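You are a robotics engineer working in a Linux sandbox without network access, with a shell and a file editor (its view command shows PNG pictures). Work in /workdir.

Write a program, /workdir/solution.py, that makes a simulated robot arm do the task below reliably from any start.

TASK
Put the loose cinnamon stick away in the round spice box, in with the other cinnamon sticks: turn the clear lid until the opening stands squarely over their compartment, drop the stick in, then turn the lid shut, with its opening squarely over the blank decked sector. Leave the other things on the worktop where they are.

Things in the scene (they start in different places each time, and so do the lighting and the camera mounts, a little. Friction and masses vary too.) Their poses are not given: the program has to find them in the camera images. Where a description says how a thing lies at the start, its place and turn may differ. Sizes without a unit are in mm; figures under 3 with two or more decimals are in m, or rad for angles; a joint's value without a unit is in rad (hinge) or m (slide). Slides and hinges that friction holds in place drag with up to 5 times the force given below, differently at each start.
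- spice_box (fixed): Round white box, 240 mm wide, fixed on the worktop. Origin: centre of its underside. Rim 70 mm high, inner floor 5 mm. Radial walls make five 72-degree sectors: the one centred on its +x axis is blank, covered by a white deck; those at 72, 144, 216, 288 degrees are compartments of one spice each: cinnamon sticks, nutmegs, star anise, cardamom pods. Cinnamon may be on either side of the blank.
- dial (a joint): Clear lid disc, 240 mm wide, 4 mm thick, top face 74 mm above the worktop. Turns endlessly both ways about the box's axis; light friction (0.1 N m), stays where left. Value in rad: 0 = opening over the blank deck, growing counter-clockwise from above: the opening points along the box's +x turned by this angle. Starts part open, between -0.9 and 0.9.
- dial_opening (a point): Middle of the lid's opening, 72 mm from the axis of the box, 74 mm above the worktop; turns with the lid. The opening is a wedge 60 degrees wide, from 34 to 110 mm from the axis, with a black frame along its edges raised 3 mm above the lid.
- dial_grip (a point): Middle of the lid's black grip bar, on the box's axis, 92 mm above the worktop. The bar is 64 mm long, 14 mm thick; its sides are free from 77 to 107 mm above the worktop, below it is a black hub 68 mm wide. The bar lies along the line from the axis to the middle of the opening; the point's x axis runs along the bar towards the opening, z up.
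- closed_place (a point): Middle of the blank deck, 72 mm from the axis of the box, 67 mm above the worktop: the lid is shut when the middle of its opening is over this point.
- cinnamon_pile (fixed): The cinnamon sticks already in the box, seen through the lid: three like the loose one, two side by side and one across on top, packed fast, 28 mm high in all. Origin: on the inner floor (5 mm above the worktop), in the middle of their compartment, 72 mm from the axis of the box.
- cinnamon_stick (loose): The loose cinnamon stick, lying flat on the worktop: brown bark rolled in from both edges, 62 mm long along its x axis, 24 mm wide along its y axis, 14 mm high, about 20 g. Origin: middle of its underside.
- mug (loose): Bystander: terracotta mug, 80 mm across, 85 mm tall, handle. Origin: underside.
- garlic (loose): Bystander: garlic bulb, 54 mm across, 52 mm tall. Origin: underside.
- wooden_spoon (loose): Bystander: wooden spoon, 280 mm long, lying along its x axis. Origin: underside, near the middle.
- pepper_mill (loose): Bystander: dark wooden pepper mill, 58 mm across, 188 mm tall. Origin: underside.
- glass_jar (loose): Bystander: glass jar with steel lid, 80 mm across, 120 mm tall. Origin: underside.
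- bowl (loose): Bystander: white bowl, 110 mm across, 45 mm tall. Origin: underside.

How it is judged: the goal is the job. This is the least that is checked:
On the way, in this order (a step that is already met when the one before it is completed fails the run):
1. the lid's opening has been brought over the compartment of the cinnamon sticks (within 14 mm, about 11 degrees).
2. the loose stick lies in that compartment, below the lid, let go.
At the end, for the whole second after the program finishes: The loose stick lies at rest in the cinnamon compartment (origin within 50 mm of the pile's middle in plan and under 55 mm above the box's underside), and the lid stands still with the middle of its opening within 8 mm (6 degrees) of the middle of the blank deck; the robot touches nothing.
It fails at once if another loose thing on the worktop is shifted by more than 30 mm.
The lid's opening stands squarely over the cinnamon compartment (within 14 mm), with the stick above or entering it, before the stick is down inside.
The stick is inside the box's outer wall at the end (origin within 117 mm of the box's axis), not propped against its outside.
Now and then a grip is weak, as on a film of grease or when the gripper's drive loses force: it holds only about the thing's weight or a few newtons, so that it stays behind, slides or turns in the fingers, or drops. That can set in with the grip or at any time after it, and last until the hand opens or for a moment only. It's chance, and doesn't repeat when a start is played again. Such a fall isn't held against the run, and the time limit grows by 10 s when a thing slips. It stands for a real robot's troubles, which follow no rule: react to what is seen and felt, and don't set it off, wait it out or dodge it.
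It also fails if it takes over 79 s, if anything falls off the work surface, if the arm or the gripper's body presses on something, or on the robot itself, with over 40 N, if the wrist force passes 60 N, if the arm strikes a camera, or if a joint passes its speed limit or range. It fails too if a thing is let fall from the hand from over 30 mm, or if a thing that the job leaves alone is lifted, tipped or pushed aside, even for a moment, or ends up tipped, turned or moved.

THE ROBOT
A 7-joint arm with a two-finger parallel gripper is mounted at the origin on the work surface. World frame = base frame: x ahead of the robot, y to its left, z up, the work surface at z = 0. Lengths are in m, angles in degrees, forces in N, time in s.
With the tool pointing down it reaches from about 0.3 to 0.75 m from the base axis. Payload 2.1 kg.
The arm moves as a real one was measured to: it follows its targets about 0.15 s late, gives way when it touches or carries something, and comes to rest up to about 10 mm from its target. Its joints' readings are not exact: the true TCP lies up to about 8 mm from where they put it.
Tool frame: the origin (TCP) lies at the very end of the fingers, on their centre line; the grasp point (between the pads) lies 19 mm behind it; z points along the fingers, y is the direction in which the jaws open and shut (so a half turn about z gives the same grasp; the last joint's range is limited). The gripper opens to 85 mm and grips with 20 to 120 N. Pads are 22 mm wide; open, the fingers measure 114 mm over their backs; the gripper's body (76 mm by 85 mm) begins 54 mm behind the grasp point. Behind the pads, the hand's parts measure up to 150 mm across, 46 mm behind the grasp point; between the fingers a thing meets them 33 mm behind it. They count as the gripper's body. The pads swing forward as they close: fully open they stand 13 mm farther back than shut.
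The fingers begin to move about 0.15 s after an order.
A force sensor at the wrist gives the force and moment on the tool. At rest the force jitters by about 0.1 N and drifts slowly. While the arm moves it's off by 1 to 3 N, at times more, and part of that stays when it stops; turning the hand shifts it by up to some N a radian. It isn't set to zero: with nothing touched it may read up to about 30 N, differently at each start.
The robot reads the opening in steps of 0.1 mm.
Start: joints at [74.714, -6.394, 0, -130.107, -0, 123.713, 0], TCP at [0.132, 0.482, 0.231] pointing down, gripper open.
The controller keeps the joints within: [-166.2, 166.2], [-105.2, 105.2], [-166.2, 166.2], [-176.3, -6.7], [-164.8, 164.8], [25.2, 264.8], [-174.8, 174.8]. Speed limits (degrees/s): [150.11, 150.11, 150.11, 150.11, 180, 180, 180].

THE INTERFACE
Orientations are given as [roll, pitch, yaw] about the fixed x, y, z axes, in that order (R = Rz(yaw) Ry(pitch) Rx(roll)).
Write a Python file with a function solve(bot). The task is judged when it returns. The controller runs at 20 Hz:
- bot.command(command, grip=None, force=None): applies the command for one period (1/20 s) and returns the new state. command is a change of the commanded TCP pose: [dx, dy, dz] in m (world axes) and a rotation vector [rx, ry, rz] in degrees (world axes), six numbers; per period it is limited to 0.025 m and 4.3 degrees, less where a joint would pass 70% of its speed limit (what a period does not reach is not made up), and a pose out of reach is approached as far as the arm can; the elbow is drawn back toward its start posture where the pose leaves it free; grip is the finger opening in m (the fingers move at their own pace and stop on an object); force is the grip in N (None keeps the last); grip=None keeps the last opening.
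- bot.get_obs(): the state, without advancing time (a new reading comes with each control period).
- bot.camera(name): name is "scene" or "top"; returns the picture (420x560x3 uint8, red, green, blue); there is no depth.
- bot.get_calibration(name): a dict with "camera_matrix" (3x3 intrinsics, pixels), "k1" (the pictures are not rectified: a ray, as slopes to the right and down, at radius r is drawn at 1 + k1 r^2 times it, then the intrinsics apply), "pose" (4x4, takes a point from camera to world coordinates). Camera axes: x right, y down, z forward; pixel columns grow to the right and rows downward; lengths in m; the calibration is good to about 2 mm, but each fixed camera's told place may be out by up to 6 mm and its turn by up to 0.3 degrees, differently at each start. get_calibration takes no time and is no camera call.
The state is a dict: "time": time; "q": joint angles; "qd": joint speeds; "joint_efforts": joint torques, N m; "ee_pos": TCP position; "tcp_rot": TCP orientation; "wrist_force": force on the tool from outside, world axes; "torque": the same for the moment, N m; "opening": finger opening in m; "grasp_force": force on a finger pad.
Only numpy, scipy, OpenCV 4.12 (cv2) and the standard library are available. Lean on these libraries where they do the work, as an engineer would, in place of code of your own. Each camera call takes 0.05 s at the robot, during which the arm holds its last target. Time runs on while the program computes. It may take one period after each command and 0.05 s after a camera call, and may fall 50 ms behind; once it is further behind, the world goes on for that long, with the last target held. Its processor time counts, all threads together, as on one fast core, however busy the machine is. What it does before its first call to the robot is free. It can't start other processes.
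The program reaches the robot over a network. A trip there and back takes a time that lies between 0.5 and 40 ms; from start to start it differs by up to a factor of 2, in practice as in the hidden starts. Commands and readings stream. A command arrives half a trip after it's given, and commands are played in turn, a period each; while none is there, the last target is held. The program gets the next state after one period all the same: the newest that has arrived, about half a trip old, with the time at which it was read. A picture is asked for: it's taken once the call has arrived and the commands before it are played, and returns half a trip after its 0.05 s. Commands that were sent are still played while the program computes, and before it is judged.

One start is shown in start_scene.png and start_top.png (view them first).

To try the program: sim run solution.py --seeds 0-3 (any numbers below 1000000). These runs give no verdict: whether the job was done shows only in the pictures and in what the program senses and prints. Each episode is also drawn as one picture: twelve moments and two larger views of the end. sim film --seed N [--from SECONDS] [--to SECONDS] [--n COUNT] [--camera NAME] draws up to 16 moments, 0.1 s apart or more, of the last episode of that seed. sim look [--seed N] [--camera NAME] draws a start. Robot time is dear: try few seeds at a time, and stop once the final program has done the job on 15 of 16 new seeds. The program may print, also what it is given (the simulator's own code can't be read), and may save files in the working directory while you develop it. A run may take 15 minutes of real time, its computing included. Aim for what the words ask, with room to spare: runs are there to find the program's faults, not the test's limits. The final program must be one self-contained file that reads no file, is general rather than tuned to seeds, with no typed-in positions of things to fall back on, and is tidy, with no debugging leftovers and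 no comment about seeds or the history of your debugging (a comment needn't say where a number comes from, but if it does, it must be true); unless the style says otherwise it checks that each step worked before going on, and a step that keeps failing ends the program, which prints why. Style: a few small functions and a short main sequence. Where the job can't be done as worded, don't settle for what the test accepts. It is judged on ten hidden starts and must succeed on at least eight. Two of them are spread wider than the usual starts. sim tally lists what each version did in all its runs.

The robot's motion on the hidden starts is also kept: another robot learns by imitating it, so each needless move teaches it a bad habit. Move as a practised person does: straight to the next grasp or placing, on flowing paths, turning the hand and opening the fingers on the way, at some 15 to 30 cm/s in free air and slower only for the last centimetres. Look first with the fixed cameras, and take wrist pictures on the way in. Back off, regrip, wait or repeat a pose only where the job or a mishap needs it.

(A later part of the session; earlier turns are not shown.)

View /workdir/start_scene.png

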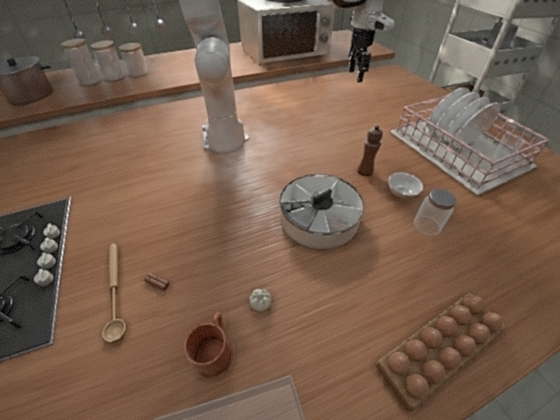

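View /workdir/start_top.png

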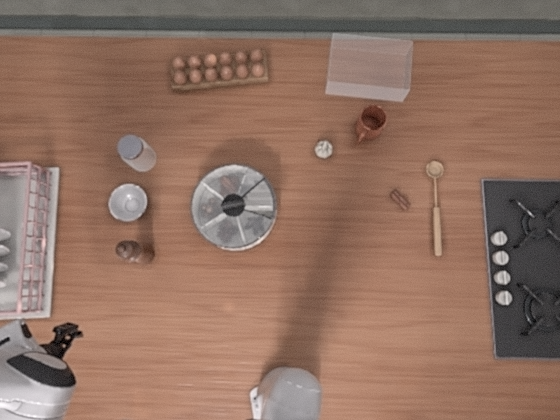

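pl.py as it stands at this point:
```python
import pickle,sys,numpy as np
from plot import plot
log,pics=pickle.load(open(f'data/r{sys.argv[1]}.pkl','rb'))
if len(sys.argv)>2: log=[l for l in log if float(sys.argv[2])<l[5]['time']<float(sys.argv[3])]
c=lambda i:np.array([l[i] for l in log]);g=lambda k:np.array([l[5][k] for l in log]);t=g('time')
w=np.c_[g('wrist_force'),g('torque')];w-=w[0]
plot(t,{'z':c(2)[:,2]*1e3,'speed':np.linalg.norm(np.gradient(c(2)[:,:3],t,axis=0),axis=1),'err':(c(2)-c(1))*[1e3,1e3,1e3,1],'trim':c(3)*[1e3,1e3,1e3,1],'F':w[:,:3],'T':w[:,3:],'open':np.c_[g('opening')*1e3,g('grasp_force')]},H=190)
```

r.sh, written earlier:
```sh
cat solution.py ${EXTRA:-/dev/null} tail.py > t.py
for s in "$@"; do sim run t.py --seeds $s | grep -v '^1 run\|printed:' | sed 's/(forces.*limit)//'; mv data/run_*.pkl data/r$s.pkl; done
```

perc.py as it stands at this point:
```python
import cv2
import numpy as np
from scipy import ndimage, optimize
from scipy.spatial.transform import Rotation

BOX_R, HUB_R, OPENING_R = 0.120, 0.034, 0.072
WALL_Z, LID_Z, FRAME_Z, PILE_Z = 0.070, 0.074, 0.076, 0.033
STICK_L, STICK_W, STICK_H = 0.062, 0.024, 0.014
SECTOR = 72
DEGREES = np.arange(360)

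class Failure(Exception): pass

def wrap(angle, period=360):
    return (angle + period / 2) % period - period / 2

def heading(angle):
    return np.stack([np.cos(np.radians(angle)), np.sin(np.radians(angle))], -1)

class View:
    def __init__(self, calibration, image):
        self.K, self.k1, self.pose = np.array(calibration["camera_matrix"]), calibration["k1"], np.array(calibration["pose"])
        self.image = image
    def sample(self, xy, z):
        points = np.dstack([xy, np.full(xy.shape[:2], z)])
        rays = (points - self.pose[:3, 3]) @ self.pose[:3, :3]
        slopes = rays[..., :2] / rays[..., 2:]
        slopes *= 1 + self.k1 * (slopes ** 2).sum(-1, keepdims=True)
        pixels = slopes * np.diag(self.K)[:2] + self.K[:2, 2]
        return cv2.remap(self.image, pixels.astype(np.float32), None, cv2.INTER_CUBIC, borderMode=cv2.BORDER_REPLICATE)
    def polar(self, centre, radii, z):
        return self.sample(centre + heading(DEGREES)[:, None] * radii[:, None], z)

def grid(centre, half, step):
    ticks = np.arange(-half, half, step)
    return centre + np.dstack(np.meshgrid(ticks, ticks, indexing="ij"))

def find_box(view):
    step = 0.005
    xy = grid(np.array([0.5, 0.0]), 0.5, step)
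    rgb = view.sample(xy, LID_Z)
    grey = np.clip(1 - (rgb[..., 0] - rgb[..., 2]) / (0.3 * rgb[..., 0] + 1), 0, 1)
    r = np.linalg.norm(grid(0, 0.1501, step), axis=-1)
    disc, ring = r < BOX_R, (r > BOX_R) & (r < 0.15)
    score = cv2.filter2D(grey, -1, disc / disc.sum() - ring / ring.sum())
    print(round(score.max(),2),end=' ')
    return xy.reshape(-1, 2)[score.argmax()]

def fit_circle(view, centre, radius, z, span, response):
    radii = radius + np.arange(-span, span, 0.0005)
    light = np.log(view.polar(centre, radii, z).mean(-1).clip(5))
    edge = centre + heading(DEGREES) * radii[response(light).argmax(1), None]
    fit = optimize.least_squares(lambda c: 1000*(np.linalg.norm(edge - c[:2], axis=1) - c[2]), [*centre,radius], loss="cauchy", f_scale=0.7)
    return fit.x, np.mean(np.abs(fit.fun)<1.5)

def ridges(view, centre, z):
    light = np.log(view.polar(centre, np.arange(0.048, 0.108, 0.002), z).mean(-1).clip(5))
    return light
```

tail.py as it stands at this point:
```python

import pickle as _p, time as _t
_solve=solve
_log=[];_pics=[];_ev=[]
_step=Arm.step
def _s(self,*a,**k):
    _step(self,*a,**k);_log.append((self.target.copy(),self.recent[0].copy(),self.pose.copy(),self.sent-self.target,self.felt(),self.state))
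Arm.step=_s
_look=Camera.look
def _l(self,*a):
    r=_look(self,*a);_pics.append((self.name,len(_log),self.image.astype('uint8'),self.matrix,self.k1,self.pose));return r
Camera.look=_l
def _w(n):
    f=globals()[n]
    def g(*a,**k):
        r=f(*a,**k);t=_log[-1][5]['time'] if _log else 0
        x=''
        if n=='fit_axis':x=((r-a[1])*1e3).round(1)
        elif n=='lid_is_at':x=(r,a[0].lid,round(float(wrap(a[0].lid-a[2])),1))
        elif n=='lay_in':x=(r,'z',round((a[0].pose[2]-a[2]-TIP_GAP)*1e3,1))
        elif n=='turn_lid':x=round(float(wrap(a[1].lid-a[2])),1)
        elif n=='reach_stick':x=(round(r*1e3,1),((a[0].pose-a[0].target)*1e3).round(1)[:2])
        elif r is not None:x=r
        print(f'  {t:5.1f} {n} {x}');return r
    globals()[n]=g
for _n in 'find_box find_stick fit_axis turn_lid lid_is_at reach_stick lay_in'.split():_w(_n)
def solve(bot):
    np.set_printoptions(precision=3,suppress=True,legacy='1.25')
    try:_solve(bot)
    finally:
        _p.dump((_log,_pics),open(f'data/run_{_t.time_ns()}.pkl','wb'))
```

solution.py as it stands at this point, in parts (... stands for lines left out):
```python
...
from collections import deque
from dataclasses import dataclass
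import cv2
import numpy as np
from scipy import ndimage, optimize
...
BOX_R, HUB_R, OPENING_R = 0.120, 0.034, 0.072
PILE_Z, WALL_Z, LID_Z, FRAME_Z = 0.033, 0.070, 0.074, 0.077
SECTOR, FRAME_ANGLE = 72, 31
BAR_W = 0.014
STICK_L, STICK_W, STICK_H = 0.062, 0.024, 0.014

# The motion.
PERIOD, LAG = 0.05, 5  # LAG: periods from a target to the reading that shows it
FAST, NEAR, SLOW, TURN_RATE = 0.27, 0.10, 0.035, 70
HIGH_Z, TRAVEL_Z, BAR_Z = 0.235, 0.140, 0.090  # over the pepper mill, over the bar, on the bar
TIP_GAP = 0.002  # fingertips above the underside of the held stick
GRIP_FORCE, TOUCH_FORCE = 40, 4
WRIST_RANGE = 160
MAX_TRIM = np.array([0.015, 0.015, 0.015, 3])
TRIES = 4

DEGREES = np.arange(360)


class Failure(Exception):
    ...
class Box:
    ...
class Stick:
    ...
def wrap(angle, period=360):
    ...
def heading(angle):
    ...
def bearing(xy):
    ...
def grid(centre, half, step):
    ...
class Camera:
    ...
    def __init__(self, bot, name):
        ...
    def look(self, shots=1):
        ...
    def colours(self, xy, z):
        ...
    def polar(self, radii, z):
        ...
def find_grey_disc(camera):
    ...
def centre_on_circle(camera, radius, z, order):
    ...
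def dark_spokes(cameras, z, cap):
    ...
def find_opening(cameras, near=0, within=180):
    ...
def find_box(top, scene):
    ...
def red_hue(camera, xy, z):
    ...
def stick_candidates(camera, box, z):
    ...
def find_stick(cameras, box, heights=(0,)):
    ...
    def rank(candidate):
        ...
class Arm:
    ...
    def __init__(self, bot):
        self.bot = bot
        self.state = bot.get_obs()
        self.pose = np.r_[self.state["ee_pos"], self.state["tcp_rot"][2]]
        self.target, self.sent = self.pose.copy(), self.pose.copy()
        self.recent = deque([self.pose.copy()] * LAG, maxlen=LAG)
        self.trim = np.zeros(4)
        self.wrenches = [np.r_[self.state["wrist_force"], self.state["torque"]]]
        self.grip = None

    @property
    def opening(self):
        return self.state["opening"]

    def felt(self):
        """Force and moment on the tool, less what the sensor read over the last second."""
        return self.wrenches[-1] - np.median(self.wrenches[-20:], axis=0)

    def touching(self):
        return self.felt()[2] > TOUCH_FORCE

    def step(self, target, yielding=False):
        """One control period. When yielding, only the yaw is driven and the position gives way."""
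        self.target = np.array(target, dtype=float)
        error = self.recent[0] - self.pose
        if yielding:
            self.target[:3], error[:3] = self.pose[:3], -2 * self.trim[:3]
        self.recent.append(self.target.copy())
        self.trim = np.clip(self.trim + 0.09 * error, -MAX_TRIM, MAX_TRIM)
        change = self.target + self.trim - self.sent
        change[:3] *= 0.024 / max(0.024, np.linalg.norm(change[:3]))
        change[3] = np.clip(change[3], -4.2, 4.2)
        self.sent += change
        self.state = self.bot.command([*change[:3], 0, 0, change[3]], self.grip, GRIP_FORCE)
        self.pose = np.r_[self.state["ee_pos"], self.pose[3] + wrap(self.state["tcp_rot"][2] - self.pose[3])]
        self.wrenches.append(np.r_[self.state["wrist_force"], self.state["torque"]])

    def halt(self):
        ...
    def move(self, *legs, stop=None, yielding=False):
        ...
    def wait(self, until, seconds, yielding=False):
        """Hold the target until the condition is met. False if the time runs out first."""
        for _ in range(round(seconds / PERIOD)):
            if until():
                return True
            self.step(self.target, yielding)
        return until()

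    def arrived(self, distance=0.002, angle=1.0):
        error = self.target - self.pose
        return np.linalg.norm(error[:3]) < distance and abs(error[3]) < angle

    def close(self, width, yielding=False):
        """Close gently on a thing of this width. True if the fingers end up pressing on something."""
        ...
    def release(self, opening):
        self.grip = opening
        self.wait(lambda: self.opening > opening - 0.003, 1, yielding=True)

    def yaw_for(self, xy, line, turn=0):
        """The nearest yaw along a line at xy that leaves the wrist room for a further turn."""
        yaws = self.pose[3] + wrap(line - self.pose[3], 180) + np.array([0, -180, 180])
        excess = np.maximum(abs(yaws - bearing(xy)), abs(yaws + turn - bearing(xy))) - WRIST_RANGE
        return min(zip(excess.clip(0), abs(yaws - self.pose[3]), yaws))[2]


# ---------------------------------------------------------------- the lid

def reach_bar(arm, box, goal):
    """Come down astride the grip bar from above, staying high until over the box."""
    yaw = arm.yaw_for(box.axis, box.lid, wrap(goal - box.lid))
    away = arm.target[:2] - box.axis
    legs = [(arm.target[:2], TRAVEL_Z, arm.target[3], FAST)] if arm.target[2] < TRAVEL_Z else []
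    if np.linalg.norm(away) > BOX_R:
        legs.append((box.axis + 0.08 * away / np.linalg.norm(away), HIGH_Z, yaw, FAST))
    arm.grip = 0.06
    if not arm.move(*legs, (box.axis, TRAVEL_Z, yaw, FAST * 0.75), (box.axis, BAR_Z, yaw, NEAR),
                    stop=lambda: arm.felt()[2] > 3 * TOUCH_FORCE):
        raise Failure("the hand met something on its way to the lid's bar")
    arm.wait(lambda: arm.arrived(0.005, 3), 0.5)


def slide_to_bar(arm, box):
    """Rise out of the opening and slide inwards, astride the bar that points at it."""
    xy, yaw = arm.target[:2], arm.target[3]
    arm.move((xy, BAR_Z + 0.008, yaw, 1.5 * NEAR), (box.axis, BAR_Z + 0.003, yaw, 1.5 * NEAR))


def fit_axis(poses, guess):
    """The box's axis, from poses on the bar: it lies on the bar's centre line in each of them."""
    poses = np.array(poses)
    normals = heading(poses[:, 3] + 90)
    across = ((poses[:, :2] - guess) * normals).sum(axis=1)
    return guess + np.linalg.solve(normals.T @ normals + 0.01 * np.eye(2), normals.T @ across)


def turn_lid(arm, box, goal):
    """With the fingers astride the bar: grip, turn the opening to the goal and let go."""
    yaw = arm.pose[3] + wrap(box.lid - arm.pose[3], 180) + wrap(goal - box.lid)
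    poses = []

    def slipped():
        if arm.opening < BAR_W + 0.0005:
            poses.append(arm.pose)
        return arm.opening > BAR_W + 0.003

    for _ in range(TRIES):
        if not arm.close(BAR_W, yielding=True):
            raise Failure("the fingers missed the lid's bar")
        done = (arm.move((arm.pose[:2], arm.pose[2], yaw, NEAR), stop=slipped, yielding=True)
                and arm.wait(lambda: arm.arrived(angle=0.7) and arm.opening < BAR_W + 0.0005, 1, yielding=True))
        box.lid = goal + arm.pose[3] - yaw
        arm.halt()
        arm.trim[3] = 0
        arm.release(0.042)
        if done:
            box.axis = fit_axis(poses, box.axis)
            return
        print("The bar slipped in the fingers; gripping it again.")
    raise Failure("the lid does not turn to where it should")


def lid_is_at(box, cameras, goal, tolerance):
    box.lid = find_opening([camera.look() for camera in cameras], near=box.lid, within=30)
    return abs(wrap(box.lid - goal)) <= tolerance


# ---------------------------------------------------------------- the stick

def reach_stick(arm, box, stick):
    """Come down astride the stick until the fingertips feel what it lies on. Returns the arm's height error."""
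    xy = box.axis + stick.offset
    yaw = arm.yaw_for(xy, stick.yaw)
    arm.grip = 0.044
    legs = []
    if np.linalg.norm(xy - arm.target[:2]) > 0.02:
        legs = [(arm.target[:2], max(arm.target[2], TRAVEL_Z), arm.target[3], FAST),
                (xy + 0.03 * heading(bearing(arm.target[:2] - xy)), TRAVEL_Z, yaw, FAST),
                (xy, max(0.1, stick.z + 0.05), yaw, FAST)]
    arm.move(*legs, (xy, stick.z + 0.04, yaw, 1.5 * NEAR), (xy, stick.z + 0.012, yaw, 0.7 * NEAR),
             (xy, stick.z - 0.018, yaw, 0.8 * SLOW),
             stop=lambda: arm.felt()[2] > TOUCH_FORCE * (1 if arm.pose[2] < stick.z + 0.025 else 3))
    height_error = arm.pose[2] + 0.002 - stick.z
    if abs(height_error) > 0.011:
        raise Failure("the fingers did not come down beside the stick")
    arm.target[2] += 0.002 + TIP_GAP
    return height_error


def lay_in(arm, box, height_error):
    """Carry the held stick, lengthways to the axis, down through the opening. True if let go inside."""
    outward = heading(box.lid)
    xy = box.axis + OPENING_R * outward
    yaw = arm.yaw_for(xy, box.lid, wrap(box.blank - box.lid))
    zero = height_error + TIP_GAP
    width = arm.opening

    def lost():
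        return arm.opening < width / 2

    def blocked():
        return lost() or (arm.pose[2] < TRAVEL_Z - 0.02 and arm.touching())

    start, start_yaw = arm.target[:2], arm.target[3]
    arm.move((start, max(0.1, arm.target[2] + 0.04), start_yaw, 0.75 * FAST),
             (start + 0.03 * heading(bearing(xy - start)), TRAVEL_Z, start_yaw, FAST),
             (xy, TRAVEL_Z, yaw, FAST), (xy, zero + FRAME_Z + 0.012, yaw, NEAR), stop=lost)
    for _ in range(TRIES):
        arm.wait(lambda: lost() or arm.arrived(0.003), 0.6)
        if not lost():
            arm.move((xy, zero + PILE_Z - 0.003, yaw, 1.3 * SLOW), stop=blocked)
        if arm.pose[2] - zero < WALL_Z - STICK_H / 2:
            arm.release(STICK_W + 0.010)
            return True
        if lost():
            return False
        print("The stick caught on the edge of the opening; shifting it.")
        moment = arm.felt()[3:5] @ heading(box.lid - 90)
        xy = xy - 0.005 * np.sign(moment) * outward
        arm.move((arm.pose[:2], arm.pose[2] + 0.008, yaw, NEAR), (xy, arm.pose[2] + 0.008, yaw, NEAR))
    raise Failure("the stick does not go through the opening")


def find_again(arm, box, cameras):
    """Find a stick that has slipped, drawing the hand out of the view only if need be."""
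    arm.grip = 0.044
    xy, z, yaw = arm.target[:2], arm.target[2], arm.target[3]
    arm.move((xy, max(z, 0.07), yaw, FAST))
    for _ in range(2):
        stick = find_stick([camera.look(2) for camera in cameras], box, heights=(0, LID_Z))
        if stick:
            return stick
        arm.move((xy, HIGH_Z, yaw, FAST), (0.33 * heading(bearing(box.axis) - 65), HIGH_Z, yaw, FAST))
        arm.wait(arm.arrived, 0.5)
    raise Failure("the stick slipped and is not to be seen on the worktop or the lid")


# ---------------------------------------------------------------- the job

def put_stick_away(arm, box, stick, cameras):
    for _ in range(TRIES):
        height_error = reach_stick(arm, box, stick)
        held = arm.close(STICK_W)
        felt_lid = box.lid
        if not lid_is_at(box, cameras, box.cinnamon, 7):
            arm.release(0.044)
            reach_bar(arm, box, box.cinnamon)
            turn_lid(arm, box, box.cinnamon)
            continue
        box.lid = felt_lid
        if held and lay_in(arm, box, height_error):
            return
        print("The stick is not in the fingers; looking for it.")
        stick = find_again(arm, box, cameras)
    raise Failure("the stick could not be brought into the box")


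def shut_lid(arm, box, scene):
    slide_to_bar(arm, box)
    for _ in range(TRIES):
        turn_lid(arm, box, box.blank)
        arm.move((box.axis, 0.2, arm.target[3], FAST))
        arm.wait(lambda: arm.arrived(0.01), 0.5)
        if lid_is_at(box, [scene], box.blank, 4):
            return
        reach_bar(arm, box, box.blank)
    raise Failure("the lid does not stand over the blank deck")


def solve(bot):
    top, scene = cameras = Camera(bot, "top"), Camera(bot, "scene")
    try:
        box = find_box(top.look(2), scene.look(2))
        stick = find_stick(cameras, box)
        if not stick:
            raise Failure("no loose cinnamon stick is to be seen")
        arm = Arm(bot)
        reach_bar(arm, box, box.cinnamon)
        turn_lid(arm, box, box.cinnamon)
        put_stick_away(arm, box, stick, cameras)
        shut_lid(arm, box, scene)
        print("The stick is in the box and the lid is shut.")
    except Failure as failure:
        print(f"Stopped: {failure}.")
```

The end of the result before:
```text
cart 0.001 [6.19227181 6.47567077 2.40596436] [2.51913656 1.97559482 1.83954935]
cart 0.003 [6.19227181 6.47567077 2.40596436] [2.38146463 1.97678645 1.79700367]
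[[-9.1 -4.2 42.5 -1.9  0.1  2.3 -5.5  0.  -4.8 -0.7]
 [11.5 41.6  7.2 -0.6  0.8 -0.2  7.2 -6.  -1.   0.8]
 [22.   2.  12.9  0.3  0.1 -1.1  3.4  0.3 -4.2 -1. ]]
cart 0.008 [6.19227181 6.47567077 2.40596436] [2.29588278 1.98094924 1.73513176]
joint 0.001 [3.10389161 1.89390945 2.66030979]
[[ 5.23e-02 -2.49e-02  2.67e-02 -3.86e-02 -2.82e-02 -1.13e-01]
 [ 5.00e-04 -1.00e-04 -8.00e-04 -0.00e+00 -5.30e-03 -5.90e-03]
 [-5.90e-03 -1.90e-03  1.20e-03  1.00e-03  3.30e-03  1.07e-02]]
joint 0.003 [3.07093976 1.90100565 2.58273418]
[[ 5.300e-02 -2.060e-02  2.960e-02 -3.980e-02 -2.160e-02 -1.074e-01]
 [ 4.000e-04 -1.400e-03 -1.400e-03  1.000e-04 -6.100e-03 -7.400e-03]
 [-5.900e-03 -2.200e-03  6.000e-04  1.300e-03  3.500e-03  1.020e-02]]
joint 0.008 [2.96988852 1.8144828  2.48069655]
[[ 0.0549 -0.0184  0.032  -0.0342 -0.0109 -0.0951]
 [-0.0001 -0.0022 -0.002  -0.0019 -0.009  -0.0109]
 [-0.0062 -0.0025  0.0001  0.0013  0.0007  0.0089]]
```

```bash
cd /workdir; python3 - <<'E'
s=open('solution.py').read()
s=s.replace("TRIES = 4",'''# How far the tool strays (radial, tangential, up): per m/s of speed, and with the direction of travel.
SPEED_DRIFT = np.array([[-0.009, 0, 0.042], [0.010, 0.042, 0], [0.022, 0, 0.013]])
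FRICTION_DRIFT = np.array([[-0.002, 0, 0.0023], [0, 0, 0], [0, 0, -0.001]])
TRIES = 4''')
s=s.replace("        self.trim = np.zeros(4)\n","        self.trim, self.direction = np.zeros(4), np.zeros(3)\n")
a=s.index("    def step(self");b=s.index("        change[:3] *= 0.024")
s=s[:a]+'''    def drift(self, travel):
        """How far the joints' lag and friction will carry the tool off a path that advances by travel."""
        frame = Rotation.from_euler("z", bearing(self.pose), degrees=True).as_matrix()
        self.direction = np.clip(self.direction + travel @ frame / 0.004, -1, 1)
        return np.r_[frame @ (SPEED_DRIFT @ (travel @ frame) / PERIOD + FRICTION_DRIFT @ self.direction), 0]

    def step(self, target, yielding=False):
        """One control period. When yielding, only the yaw is driven and the position gives way."""
        travel = target[:3] - self.target[:3]
        self.target = target.copy()
        error = self.recent[0] - self.pose
        if yielding:
            self.target[:3], error[:3], travel[:] = self.pose[:3], -2 * self.trim[:3], 0
            self.direction *= 0.8
        self.recent.append(self.target.copy())
        self.trim = np.clip(self.trim + 0.1 * error, -MAX_TRIM, MAX_TRIM)
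        change = self.target + self.trim - self.drift(travel) - self.sent
'''+s[b:]
s=s.replace("optimize\n","optimize\nfrom scipy.spatial.transform import Rotation\n",1)
s=s.replace("    arm.target[2] += 0.002 + TIP_GAP\n","    arm.step(np.r_[xy, arm.target[2] + 0.002 + TIP_GAP, yaw])\n")
open('solution.py','w').write(s)
E
cat > cal.py <<'E'

def solve(bot):
    top, scene = cameras = Camera(bot, "top"), Camera(bot, "scene")
    box = find_box(top.look(2), scene.look(2));stick = find_stick([top], box);arm=Arm(bot)
    reach_bar(arm, box, box.cinnamon);turn_lid(arm, box, box.cinnamon)
    h=reach_stick(arm,box,stick);arm.close(STICK_W);p0=arm.pose.copy()
    y=p0[3]+(90 if p0[3]<bearing(p0) else -90)
    arm.move((p0[:2],p0[2]+.012,p0[3],NEAR),(p0[:2],p0[2]+.012,y,NEAR),(p0[:2],p0[2]-.001,y,SLOW));arm.wait(lambda:0,.5);p1=arm.pose.copy()
    arm.release(.05);arm.move((p0[:2],.2,y,FAST),(.4*heading(bearing(p0)+55),.24,y,FAST));arm.wait(lambda:0,.3)
    s1=find_stick([top.look(3)],box)
    u0,u1=heading(p0[3]),heading(p1[3]);n1=heading(p1[3]+90)
    S0,S1=box.axis+stick.offset,box.axis+s1.offset
    # reading = camera(box-tied) + e
    A=np.array([n1,u1-u0]);b=np.array([n1@(p1[:2]-S1),u1@(p1[:2]-S1)-u0@(p0[:2]-S0)]);e=np.linalg.solve(A,b)
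    print('CAL',*np.r_[box.axis,box.axis-top.centre,box.axis-scene.centre,S0,e,h].round(4),round(wrap(s1.yaw-p1[3],180),1))
E
EXTRA=cal.py bash r.sh 3 4 5 8 9 11 14 6| grep 'CAL\|seed\|Err\|File'|grep -v drawn; python3 pl.py 4
```

View /tmp/p.png

```text
seed 3: ran (18.74 s, 0.05 s of it while the program computed)
    CAL 0.572 0.1589 0.0046 0.0042 0.0017 0.0027 0.5066 -0.3534 0.0017 -0.0003 0.0055 0.5
seed 4: ran (18.38 s, 0.07 s of it while the program computed)
    CAL 0.5988 0.2524 0.0083 0.0027 0.0104 -0.002 0.4877 -0.1851 0.0009 -0.0058 0.004 0.8
seed 5: ran (19.0 s, 0.07 s of it while the program computed)
    CAL 0.6289 0.1807 0.0052 0.0029 0.0026 0.0027 0.4869 -0.2504 -0.0 -0.0031 0.0047 0.6
seed 8: ran (19.37 s, 0.07 s of it while the program computed)
    CAL 0.5063 0.1959 0.0051 0.0047 -0.0048 0.0061 0.3895 -0.2564 0.0016 -0.0029 0.0041 -1.8
seed 9: ran (19.52 s, 0.12 s of it while the program computed)
    CAL 0.6006 0.1341 -0.0007 -0.0032 0.0061 -0.0013 0.4434 -0.2681 0.0006 -0.0018 0.0045 0.3
seed 11: ran (19.6 s, 0.07 s of it while the program computed)
    CAL 0.5719 0.1385 0.0121 0.0 0.0051 0.0063 0.468 -0.3536 0.0011 -0.005 0.0055 -0.7
seed 14: ran (17.88 s)
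    CAL 0.5792 0.1373 0.0051 -0.0055 0.0056 -0.0036 0.4439 -0.1585 -0.0007 -0.0004 0.004 -2.2
seed 6: ran (18.91 s, 0.09 s of it while the program computed)
    CAL 0.5466 0.0961 0.0055 0.0011 0.0062 0.0012 0.5507 -0.3543 -0.0019 -0.001 0.0059 0.8
```

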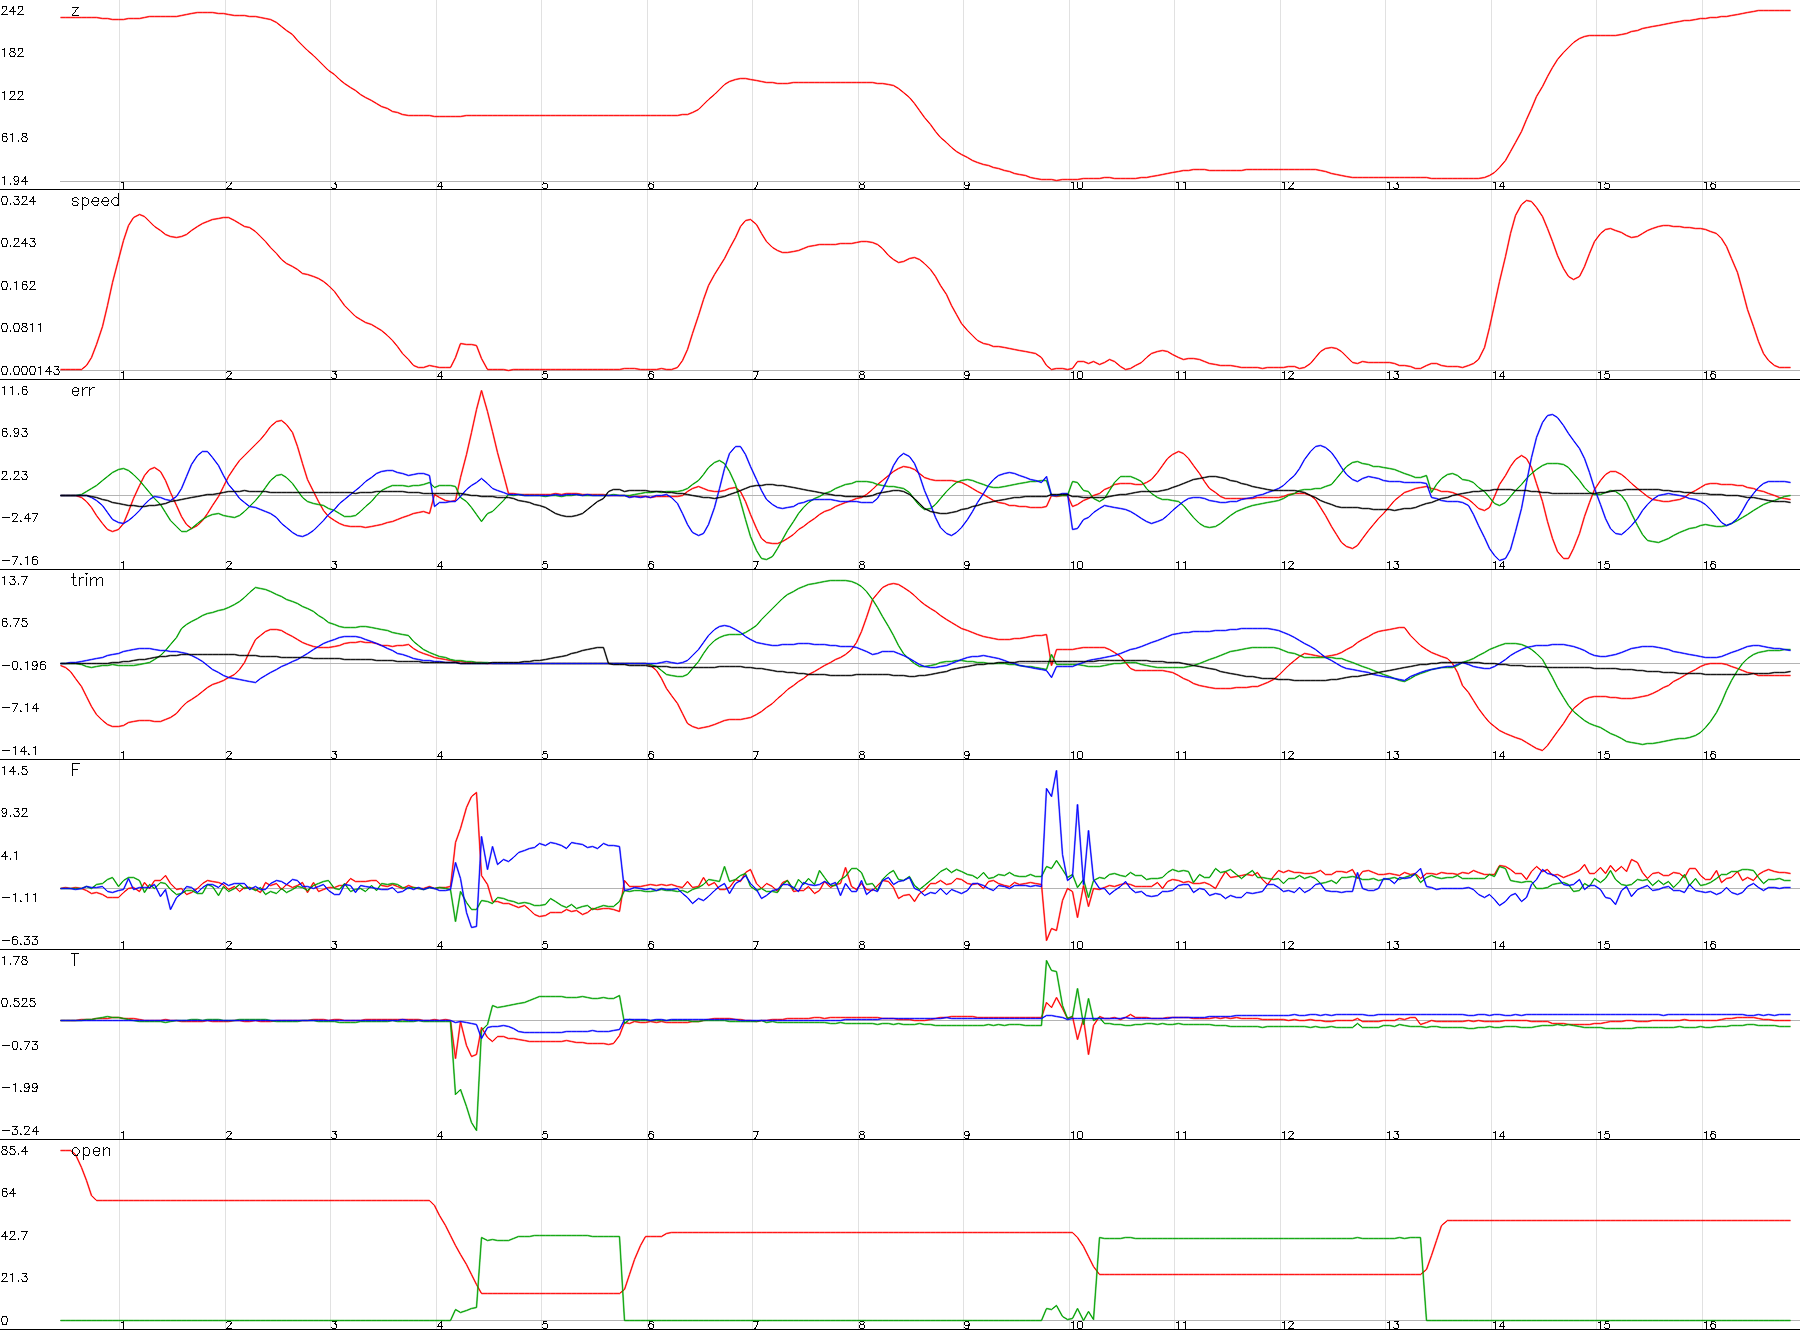

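```bash
cd /workdir; python3 - <<'E'
s=open('solution.py').read()
s=s.replace("TIP_GAP = 0.002  # fingertips above the underside of the held stick\n","TIP_GAP = 0.002  # fingertips above the surface the stick lies on\nOPEN_FOR_BAR, OPEN_FOR_STICK = 0.055, 0.041\n")
s=s.replace("GRIP_FORCE, TOUCH_FORCE = 40, 4\n","GRIP_FORCE, TOUCH_FORCE, BUMP_FORCE, JAM_MOMENT = 40, 4, 10, 1.5\n")
s=s.replace("# How far the tool strays","SAG_IN, SAG_DOWN = 0.004, 0.005  # the tool hangs this much nearer the base and lower than it reads\nSENSOR_Z = 0.26  # the wrist moment is taken about a point this far above the fingertips\n# How far the tool strays")
s=s.replace('''        self.pose = np.r_[self.state["ee_pos"], self.state["tcp_rot"][2]]
''','''        self.pose = np.r_[self.tool_position(), self.state["tcp_rot"][2]]
''').replace('self.pose = np.r_[self.state["ee_pos"], self.pose[3]','self.pose = np.r_[self.tool_position(), self.pose[3]')
s=s.replace('''    def felt(self):''','''    def tool_position(self):
        reading = self.state["ee_pos"]
        return reading - np.r_[SAG_IN * heading(bearing(reading)), SAG_DOWN]

    def felt(self):''')
s=s.replace('''    def touching(self):
        return self.felt()[2] > TOUCH_FORCE
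''','''    def pressing(self, below=-np.inf):
        """Whether the hand presses down on something: lightly when under this height, else firmly."""
        return self.felt()[2] > (TOUCH_FORCE if self.pose[2] < below else BUMP_FORCE)
''')
s=s.replace('''        self.grip = opening
        self.wait(lambda: self.opening > opening - 0.003, 1, yielding=True)
''','''        self.grip, clear = opening, min(self.opening + 0.002, opening - 0.001)
        if not self.wait(lambda: self.opening > clear, 1.5, yielding=True):
            raise Failure("the fingers do not open")
''')
a=s.index("# ---------------------------------------------------------------- the lid")
s=s[:a]+'''# ---------------------------------------------------------------- the lid

def reach_bar(arm, box, goal):
    """Come down astride the grip bar from above, staying high until over the box."""
    yaw = arm.yaw_for(box.axis, box.lid, wrap(goal - box.lid))
    start = arm.target[:2]
    legs = [(start, TRAVEL_Z, arm.target[3], FAST)] if arm.target[2] < TRAVEL_Z else []
    if np.linalg.norm(start - box.axis) > BOX_R:
        legs.append((box.axis + 0.08 * heading(bearing(start - box.axis)), HIGH_Z, yaw, FAST))
    arm.grip = OPEN_FOR_BAR
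    if not arm.move(*legs, (box.axis, TRAVEL_Z, yaw, MEDIUM), (box.axis, BAR_Z, yaw, NEAR), stop=arm.pressing):
        raise Failure("the hand met something on its way to the lid's bar")


def slide_to_bar(arm, box):
    """Rise out of the opening and slide inwards, astride the bar that points at it."""
    xy, yaw = arm.target[:2], arm.target[3]
    arm.move((xy, BAR_Z + 0.010, yaw, 0.7 * MEDIUM), (box.axis, BAR_Z, yaw, 0.7 * MEDIUM))


def fit_axis(poses, guess):
    """The box's axis, from poses on the bar: it lies on the bar's centre line in each of them."""
    poses = np.array(poses)
    normals = heading(poses[:, 3] + 90)
    across = ((poses[:, :2] - guess) * normals).sum(axis=1)
    return guess + np.linalg.solve(normals.T @ normals + 0.01 * np.eye(2), normals.T @ across)


def turn_lid(arm, box, goal):
    """With the fingers astride the bar: grip, turn the opening to the goal and let go."""
    yaw = arm.pose[3] + wrap(box.lid - arm.pose[3], 180) + wrap(goal - box.lid)
    poses = []

    def square():
        return arm.opening < BAR_W + 0.0005

    def trouble():
        if square():
            poses.append(arm.pose)
        return arm.opening > BAR_W + 0.003 or abs(arm.felt()[5]) > JAM_MOMENT

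    for _ in range(TRIES):
        if not arm.close(BAR_W, yielding=True):
            raise Failure("the fingers missed the lid's bar")
        done = (arm.move((arm.pose[:2], arm.pose[2], yaw, NEAR), stop=trouble, yielding=True)
                and arm.wait(lambda: abs(arm.pose[3] - yaw) < 0.7 and square(), 1, yielding=True))
        box.lid = goal + arm.pose[3] - yaw
        arm.halt()
        arm.release(OPEN_FOR_STICK)
        if done:
            box.axis = fit_axis(poses, box.axis)
            return
        print("The lid did not follow the hand; gripping the bar again.")
    raise Failure("the lid does not turn to where it should")


def lid_seen_off(box, cameras, goal, tolerance):
    """Whether new pictures show the opening away from the goal. If so, box.lid is corrected."""
    seen = find_opening([camera.look() for camera in cameras], near=box.lid, within=30)
    off = abs(wrap(seen - goal)) > tolerance
    if off:
        box.lid = seen
    return off


def shut_lid(arm, box, scene):
    for _ in range(TRIES):
        if arm.pose[2] < LID_Z:
            slide_to_bar(arm, box)
        else:
            reach_bar(arm, box, box.blank)
        turn_lid(arm, box, box.blank)
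        arm.move((box.axis, 0.2, arm.target[3], MEDIUM))
        if not lid_seen_off(box, [scene], box.blank, 5):
            return
    raise Failure("the lid does not stand over the blank deck")


# ---------------------------------------------------------------- the stick

def stick_place(box, stick):
    return box.axis + stick.offset


def reach_stick(arm, box, stick):
    """Come down astride the stick, with the fingertips just off the surface it lies on."""
    start, xy = arm.target[:2], stick_place(box, stick)
    yaw = arm.yaw_for(xy, stick.yaw)
    legs = [(xy, max(arm.target[2], stick.z + 0.04), yaw, NEAR)]
    if np.linalg.norm(xy - start) > 0.03:
        legs = [(start, max(arm.target[2], TRAVEL_Z), arm.target[3], MEDIUM),
                (xy + 0.03 * heading(bearing(start - xy)), TRAVEL_Z, yaw, FAST),
                (xy, max(0.1, stick.z + 0.05), yaw, FAST)]
    arm.grip = OPEN_FOR_STICK
    arm.move(*legs, (xy, stick.z + 0.035, yaw, 0.75 * MEDIUM), (xy, stick.z + TIP_GAP, yaw, 0.6 * NEAR),
             stop=lambda: arm.pressing(below=stick.z + 0.03))
    if not arm.wait(lambda: arm.pose[2] < stick.z + TIP_GAP + 0.003 or arm.pressing(np.inf), 0.7) \\
            or arm.pose[2] > stick.z + STICK_H / 2:
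        raise Failure("the fingers did not come down beside the stick")


def caught_end(arm, outward):
    """+1 if the contact under the held stick is at its outer end, -1 if at its inner end."""
    force, moment = np.split(arm.felt(), 2)
    return np.sign((moment + np.cross([0, 0, SENSOR_Z], force))[:2] @ [outward[1], -outward[0]])


def lay_in(arm, box, stick):
    """Carry the held stick, end on to the axis, down through the opening. True if let go inside."""
    start, start_yaw, width = arm.pose[:2], arm.target[3], arm.opening
    tips = arm.pose[2] - stick.z  # height of the fingertips above the stick's underside
    ahead = (stick_place(box, stick) - start) @ heading(start_yaw)  # of its middle, along the pads
    outward = heading(box.lid)
    yaw = arm.yaw_for(box.axis + OPENING_R * outward, box.lid, wrap(box.blank - box.lid))
    xy = box.axis + OPENING_R * outward - ahead * heading(yaw)

    def lost():
        return arm.opening < width / 2

    def stopped():
        over_opening = np.linalg.norm(arm.pose[:2] - xy) < 0.02
        return lost() or (over_opening and arm.pressing(below=TRAVEL_Z - 0.025))

    legs = [(start, max(0.1, stick.z + 0.055), start_yaw, MEDIUM),
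            (start + 0.03 * heading(bearing(xy - start)), TRAVEL_Z, start_yaw, FAST),
            (xy + 0.04 * heading(bearing(start - xy)), TRAVEL_Z, yaw, FAST),
            (xy, TRAVEL_Z - 0.005, yaw, 0.75 * MEDIUM), (xy, FRAME_Z + 0.025, yaw, 0.7 * NEAR)]
    for _ in range(TRIES):
        if arm.move(*legs, (xy, PILE_Z + tips - 0.001, yaw, SLOW), stop=stopped):
            arm.wait(lambda: stopped() or arm.pose[2] < PILE_Z + tips + 0.002, 0.3)
        if arm.pose[2] - tips < WALL_Z - STICK_H / 2:
            arm.halt()
            arm.release(STICK_W + 0.010)
            return True
        if lost():
            return False
        print("The stick caught on the edge of the opening; shifting it.")
        xy = xy - 0.006 * caught_end(arm, outward) * outward
        legs = [(arm.pose[:2], arm.pose[2] + 0.012, yaw, SLOW), (xy, arm.pose[2] + 0.012, yaw, SLOW / 2)]
    raise Failure("the stick does not go through the opening")


def find_again(arm, box, cameras):
    """Look for a stick that has slipped, drawing the hand out of the view only if need be."""
    def search():
        return find_stick([camera.look(2) for camera in cameras], box, heights=(0, LID_Z))

    arm.grip = OPEN_FOR_STICK
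    xy, z, yaw = arm.target[:2], arm.target[2], arm.target[3]
    arm.move((xy, max(z, 0.07), yaw, MEDIUM))
    stick = search()
    if not stick:
        side = np.sign(bearing(xy) - bearing(box.axis) + 15)
        aside = 0.35 * heading(bearing(xy) - side * 60)
        arm.move((xy, HIGH_Z, yaw, FAST), (aside, HIGH_Z, yaw + bearing(aside) - bearing(xy), FAST))
        stick = search()
    return stick


def put_stick_away(arm, box, stick, cameras):
    for _ in range(TRIES):
        reach_stick(arm, box, stick)
        held = arm.close(STICK_W)
        if lid_seen_off(box, cameras, box.cinnamon, 7):
            print("The opening is not over the cinnamon; turning the lid again.")
            arm.release(OPEN_FOR_STICK)
            reach_bar(arm, box, box.cinnamon)
            turn_lid(arm, box, box.cinnamon)
            continue
        if held and lay_in(arm, box, stick):
            return
        print("The stick is not in the fingers; looking for it.")
        over_opening = np.linalg.norm(arm.pose[:2] - box.axis - OPENING_R * heading(box.lid)) < 0.06
        stick = find_again(arm, box, cameras)
        if not stick and over_opening:
            print("It slipped over the opening and lies nowhere else, so it has gone in.")
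            return
        if not stick:
            raise Failure("the stick slipped and is not to be seen on the worktop or the lid")
    raise Failure("the stick could not be brought into the box")


'''+s[s.index("def solve"):]
s=s.replace("FAST, NEAR, SLOW, TURN_RATE = 0.27, 0.10, 0.035, 70","FAST, MEDIUM, NEAR, SLOW, TURN_RATE = 0.27, 0.20, 0.10, 0.045, 70")
a=s.index("    def arrived");b=s.index("    def close")
s=s[:a]+s[b:]
open('solution.py','w').write(s)
s=open('tail.py').read()
a=s.index("        elif n=='lid_is_at'");b=s.index("        elif r is not None")
s=s[:a]+'''        elif n=='find_opening':x=r
        elif n=='lay_in':
            b=a[1];o=heading(b.lid);L=_log[k0:];P=np.array([l[2] for l in L]);T=np.array([l[1] for l in L]);near=np.linalg.norm(P[:,:2]-b.axis-.072*o,axis=1)<.03
            x=[r,'z',round(a[0].pose[2]*1e3,1)]
            for z in(.107,.08,.06):
                j=np.flatnonzero(near&(P[:,2]<z))
                if len(j):e=P[j[0],:2]-T[j[0],:2];x.append((np.array([e@o,e@heading(b.lid+90)])*1e3).round(1))
            if near.any():x.append(('F',np.abs([l[4][:3] for l,m in zip(L,near) if m]).max(0).round(1)))
        elif n=='turn_lid':x=round(float(wrap(a[1].lid-a[2])),1)
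        elif n=='reach_stick':x=((a[0].pose-[*stick_place(a[1],a[2]),0,0])*1e3).round(1)[:3]
        elif n=='caught_end':x=(r,a[0].felt(),a[1],a[0].pose)
'''+s[b:]
s=s.replace("        r=f(*a,**k);","        k0=len(_log);r=f(*a,**k);").replace("lid_is_at","find_opening caught_end")
open('tail.py','w').write(s)
E
cat > after.py <<'E'

_s0=solve;_keep={}
_fb=find_box
def find_box(t,s):
    _keep['c']=(t,s);_keep['b']=_fb(t,s);return _keep['b']
_ai=Arm.__init__
def _i(self,b):_ai(self,b);_keep['a']=self
Arm.__init__=_i
def solve(bot):
    _s0(bot);a=_keep['a'];a.move((a.target[:2],.24,a.target[3],FAST),(np.array([.3,-.25]),.24,a.target[3]/2,FAST))
    for c in _keep['c']:find_opening([c.look(3)],_keep['b'].blank,30)
E
EXTRA=after.py bash r.sh 7 15 19; python3 pl.py 15
```

View /tmp/p.png

```text
seed 7: ran (26.93 s, 0.13 s of it while the program computed)
  peaks : {'wrist_N': 8.23, 'joint_speed': 0.39}
        0.0 find_opening 227.0
        0.0 find_box Box(axis=array([0.582, 0.229]), blank=261.0, cinnamon=333, lid=227.0)
        0.0 find_stick Stick(offset=array([ 0.007, -0.572]), z=0, yaw=178.0697716917715)
        6.8 fit_axis [ 2.5 -0.7]
        6.8 turn_lid -0.6
       11.0 reach_stick [-1.4  2.3  4.3]
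       11.5 find_opening 334.0
       17.1 lay_in [True, 'z', 37.3, array([3.1, 0.1]), array([-1.3, -1.7]), array([-0.7, -1.1]), ('F', array([0.8, 0.8, 1.4]))]
       21.0 fit_axis [-0.1 -0.2]
       21.0 turn_lid 0.0
       22.2 find_opening 262.0
    The stick is in the box and the lid is shut.
       25.2 find_opening 261.0
       25.2 find_opening 262.0
seed 7 drawn, picture: /workdir/pics/film_34_7.png
seed 15: ran (24.55 s, 0.05 s of it while the program computed)
  peaks : {'wrist_N': 9.02, 'joint_speed': 0.39}
        0.0 find_opening 240.0
        0.0 find_box Box(axis=array([0.624, 0.264]), blank=196.0, cinnamon=268, lid=240.0)
        0.0 find_stick Stick(offset=array([-0.038, -0.36 ]), z=0, yaw=60.72372699725085)
        5.9 fit_axis [0.5 1.3]
        5.9 turn_lid -0.6
        9.2 reach_stick [-1.9  1.4  3.4]
        9.6 find_opening 269.0
       14.4 lay_in [True, 'z', 36.1, array([1.2, 0.5]), array([ 1.3, -0.9]), array([ 0.9, -0.1]), ('F', array([6.8, 1.8, 5.4]))]
       18.4 fit_axis [-0.1 -0.5]
       18.4 turn_lid 0.3
       19.6 find_opening 199.0
    The stick is in the box and the lid is shut.
       22.8 find_opening 197.0
       22.8 find_opening 199.0
seed 15 drawn, picture: /workdir/pics/film_35_15.png
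seed 19: ran (26.78 s, 0.07 s of it while the program computed)
  peaks : {'wrist_N': 11.76, 'joint_speed': 0.42}
        0.0 find_opening 160.0
        0.0 find_box Box(axis=array([0.433, 0.237]), blank=201.0, cinnamon=273, lid=160.0)
        0.0 find_stick Stick(offset=array([ 0.134, -0.586]), z=0, yaw=-150.07382321191778)
        6.8 fit_axis [ 0.4 -4.1]
        6.8 turn_lid -0.2
       10.9 reach_stick [-1.2  3.7  3.9]
       11.4 find_opening 274.0
       17.0 lay_in [True, 'z', 35.5, array([-2.6,  1.1]), array([-0.1, -0.2]), array([0., 0.]), ('F', array([0.8, 0.8, 1.1]))]
       21.0 fit_axis [0.3 0.2]
       21.0 turn_lid 0.3
       22.2 find_opening 204.0
    The stick is in the box and the lid is shut.
       25.0 find_opening 202.0
       25.0 find_opening 205.0
seed 19 drawn, picture: /workdir/pics/film_36_19.png
```

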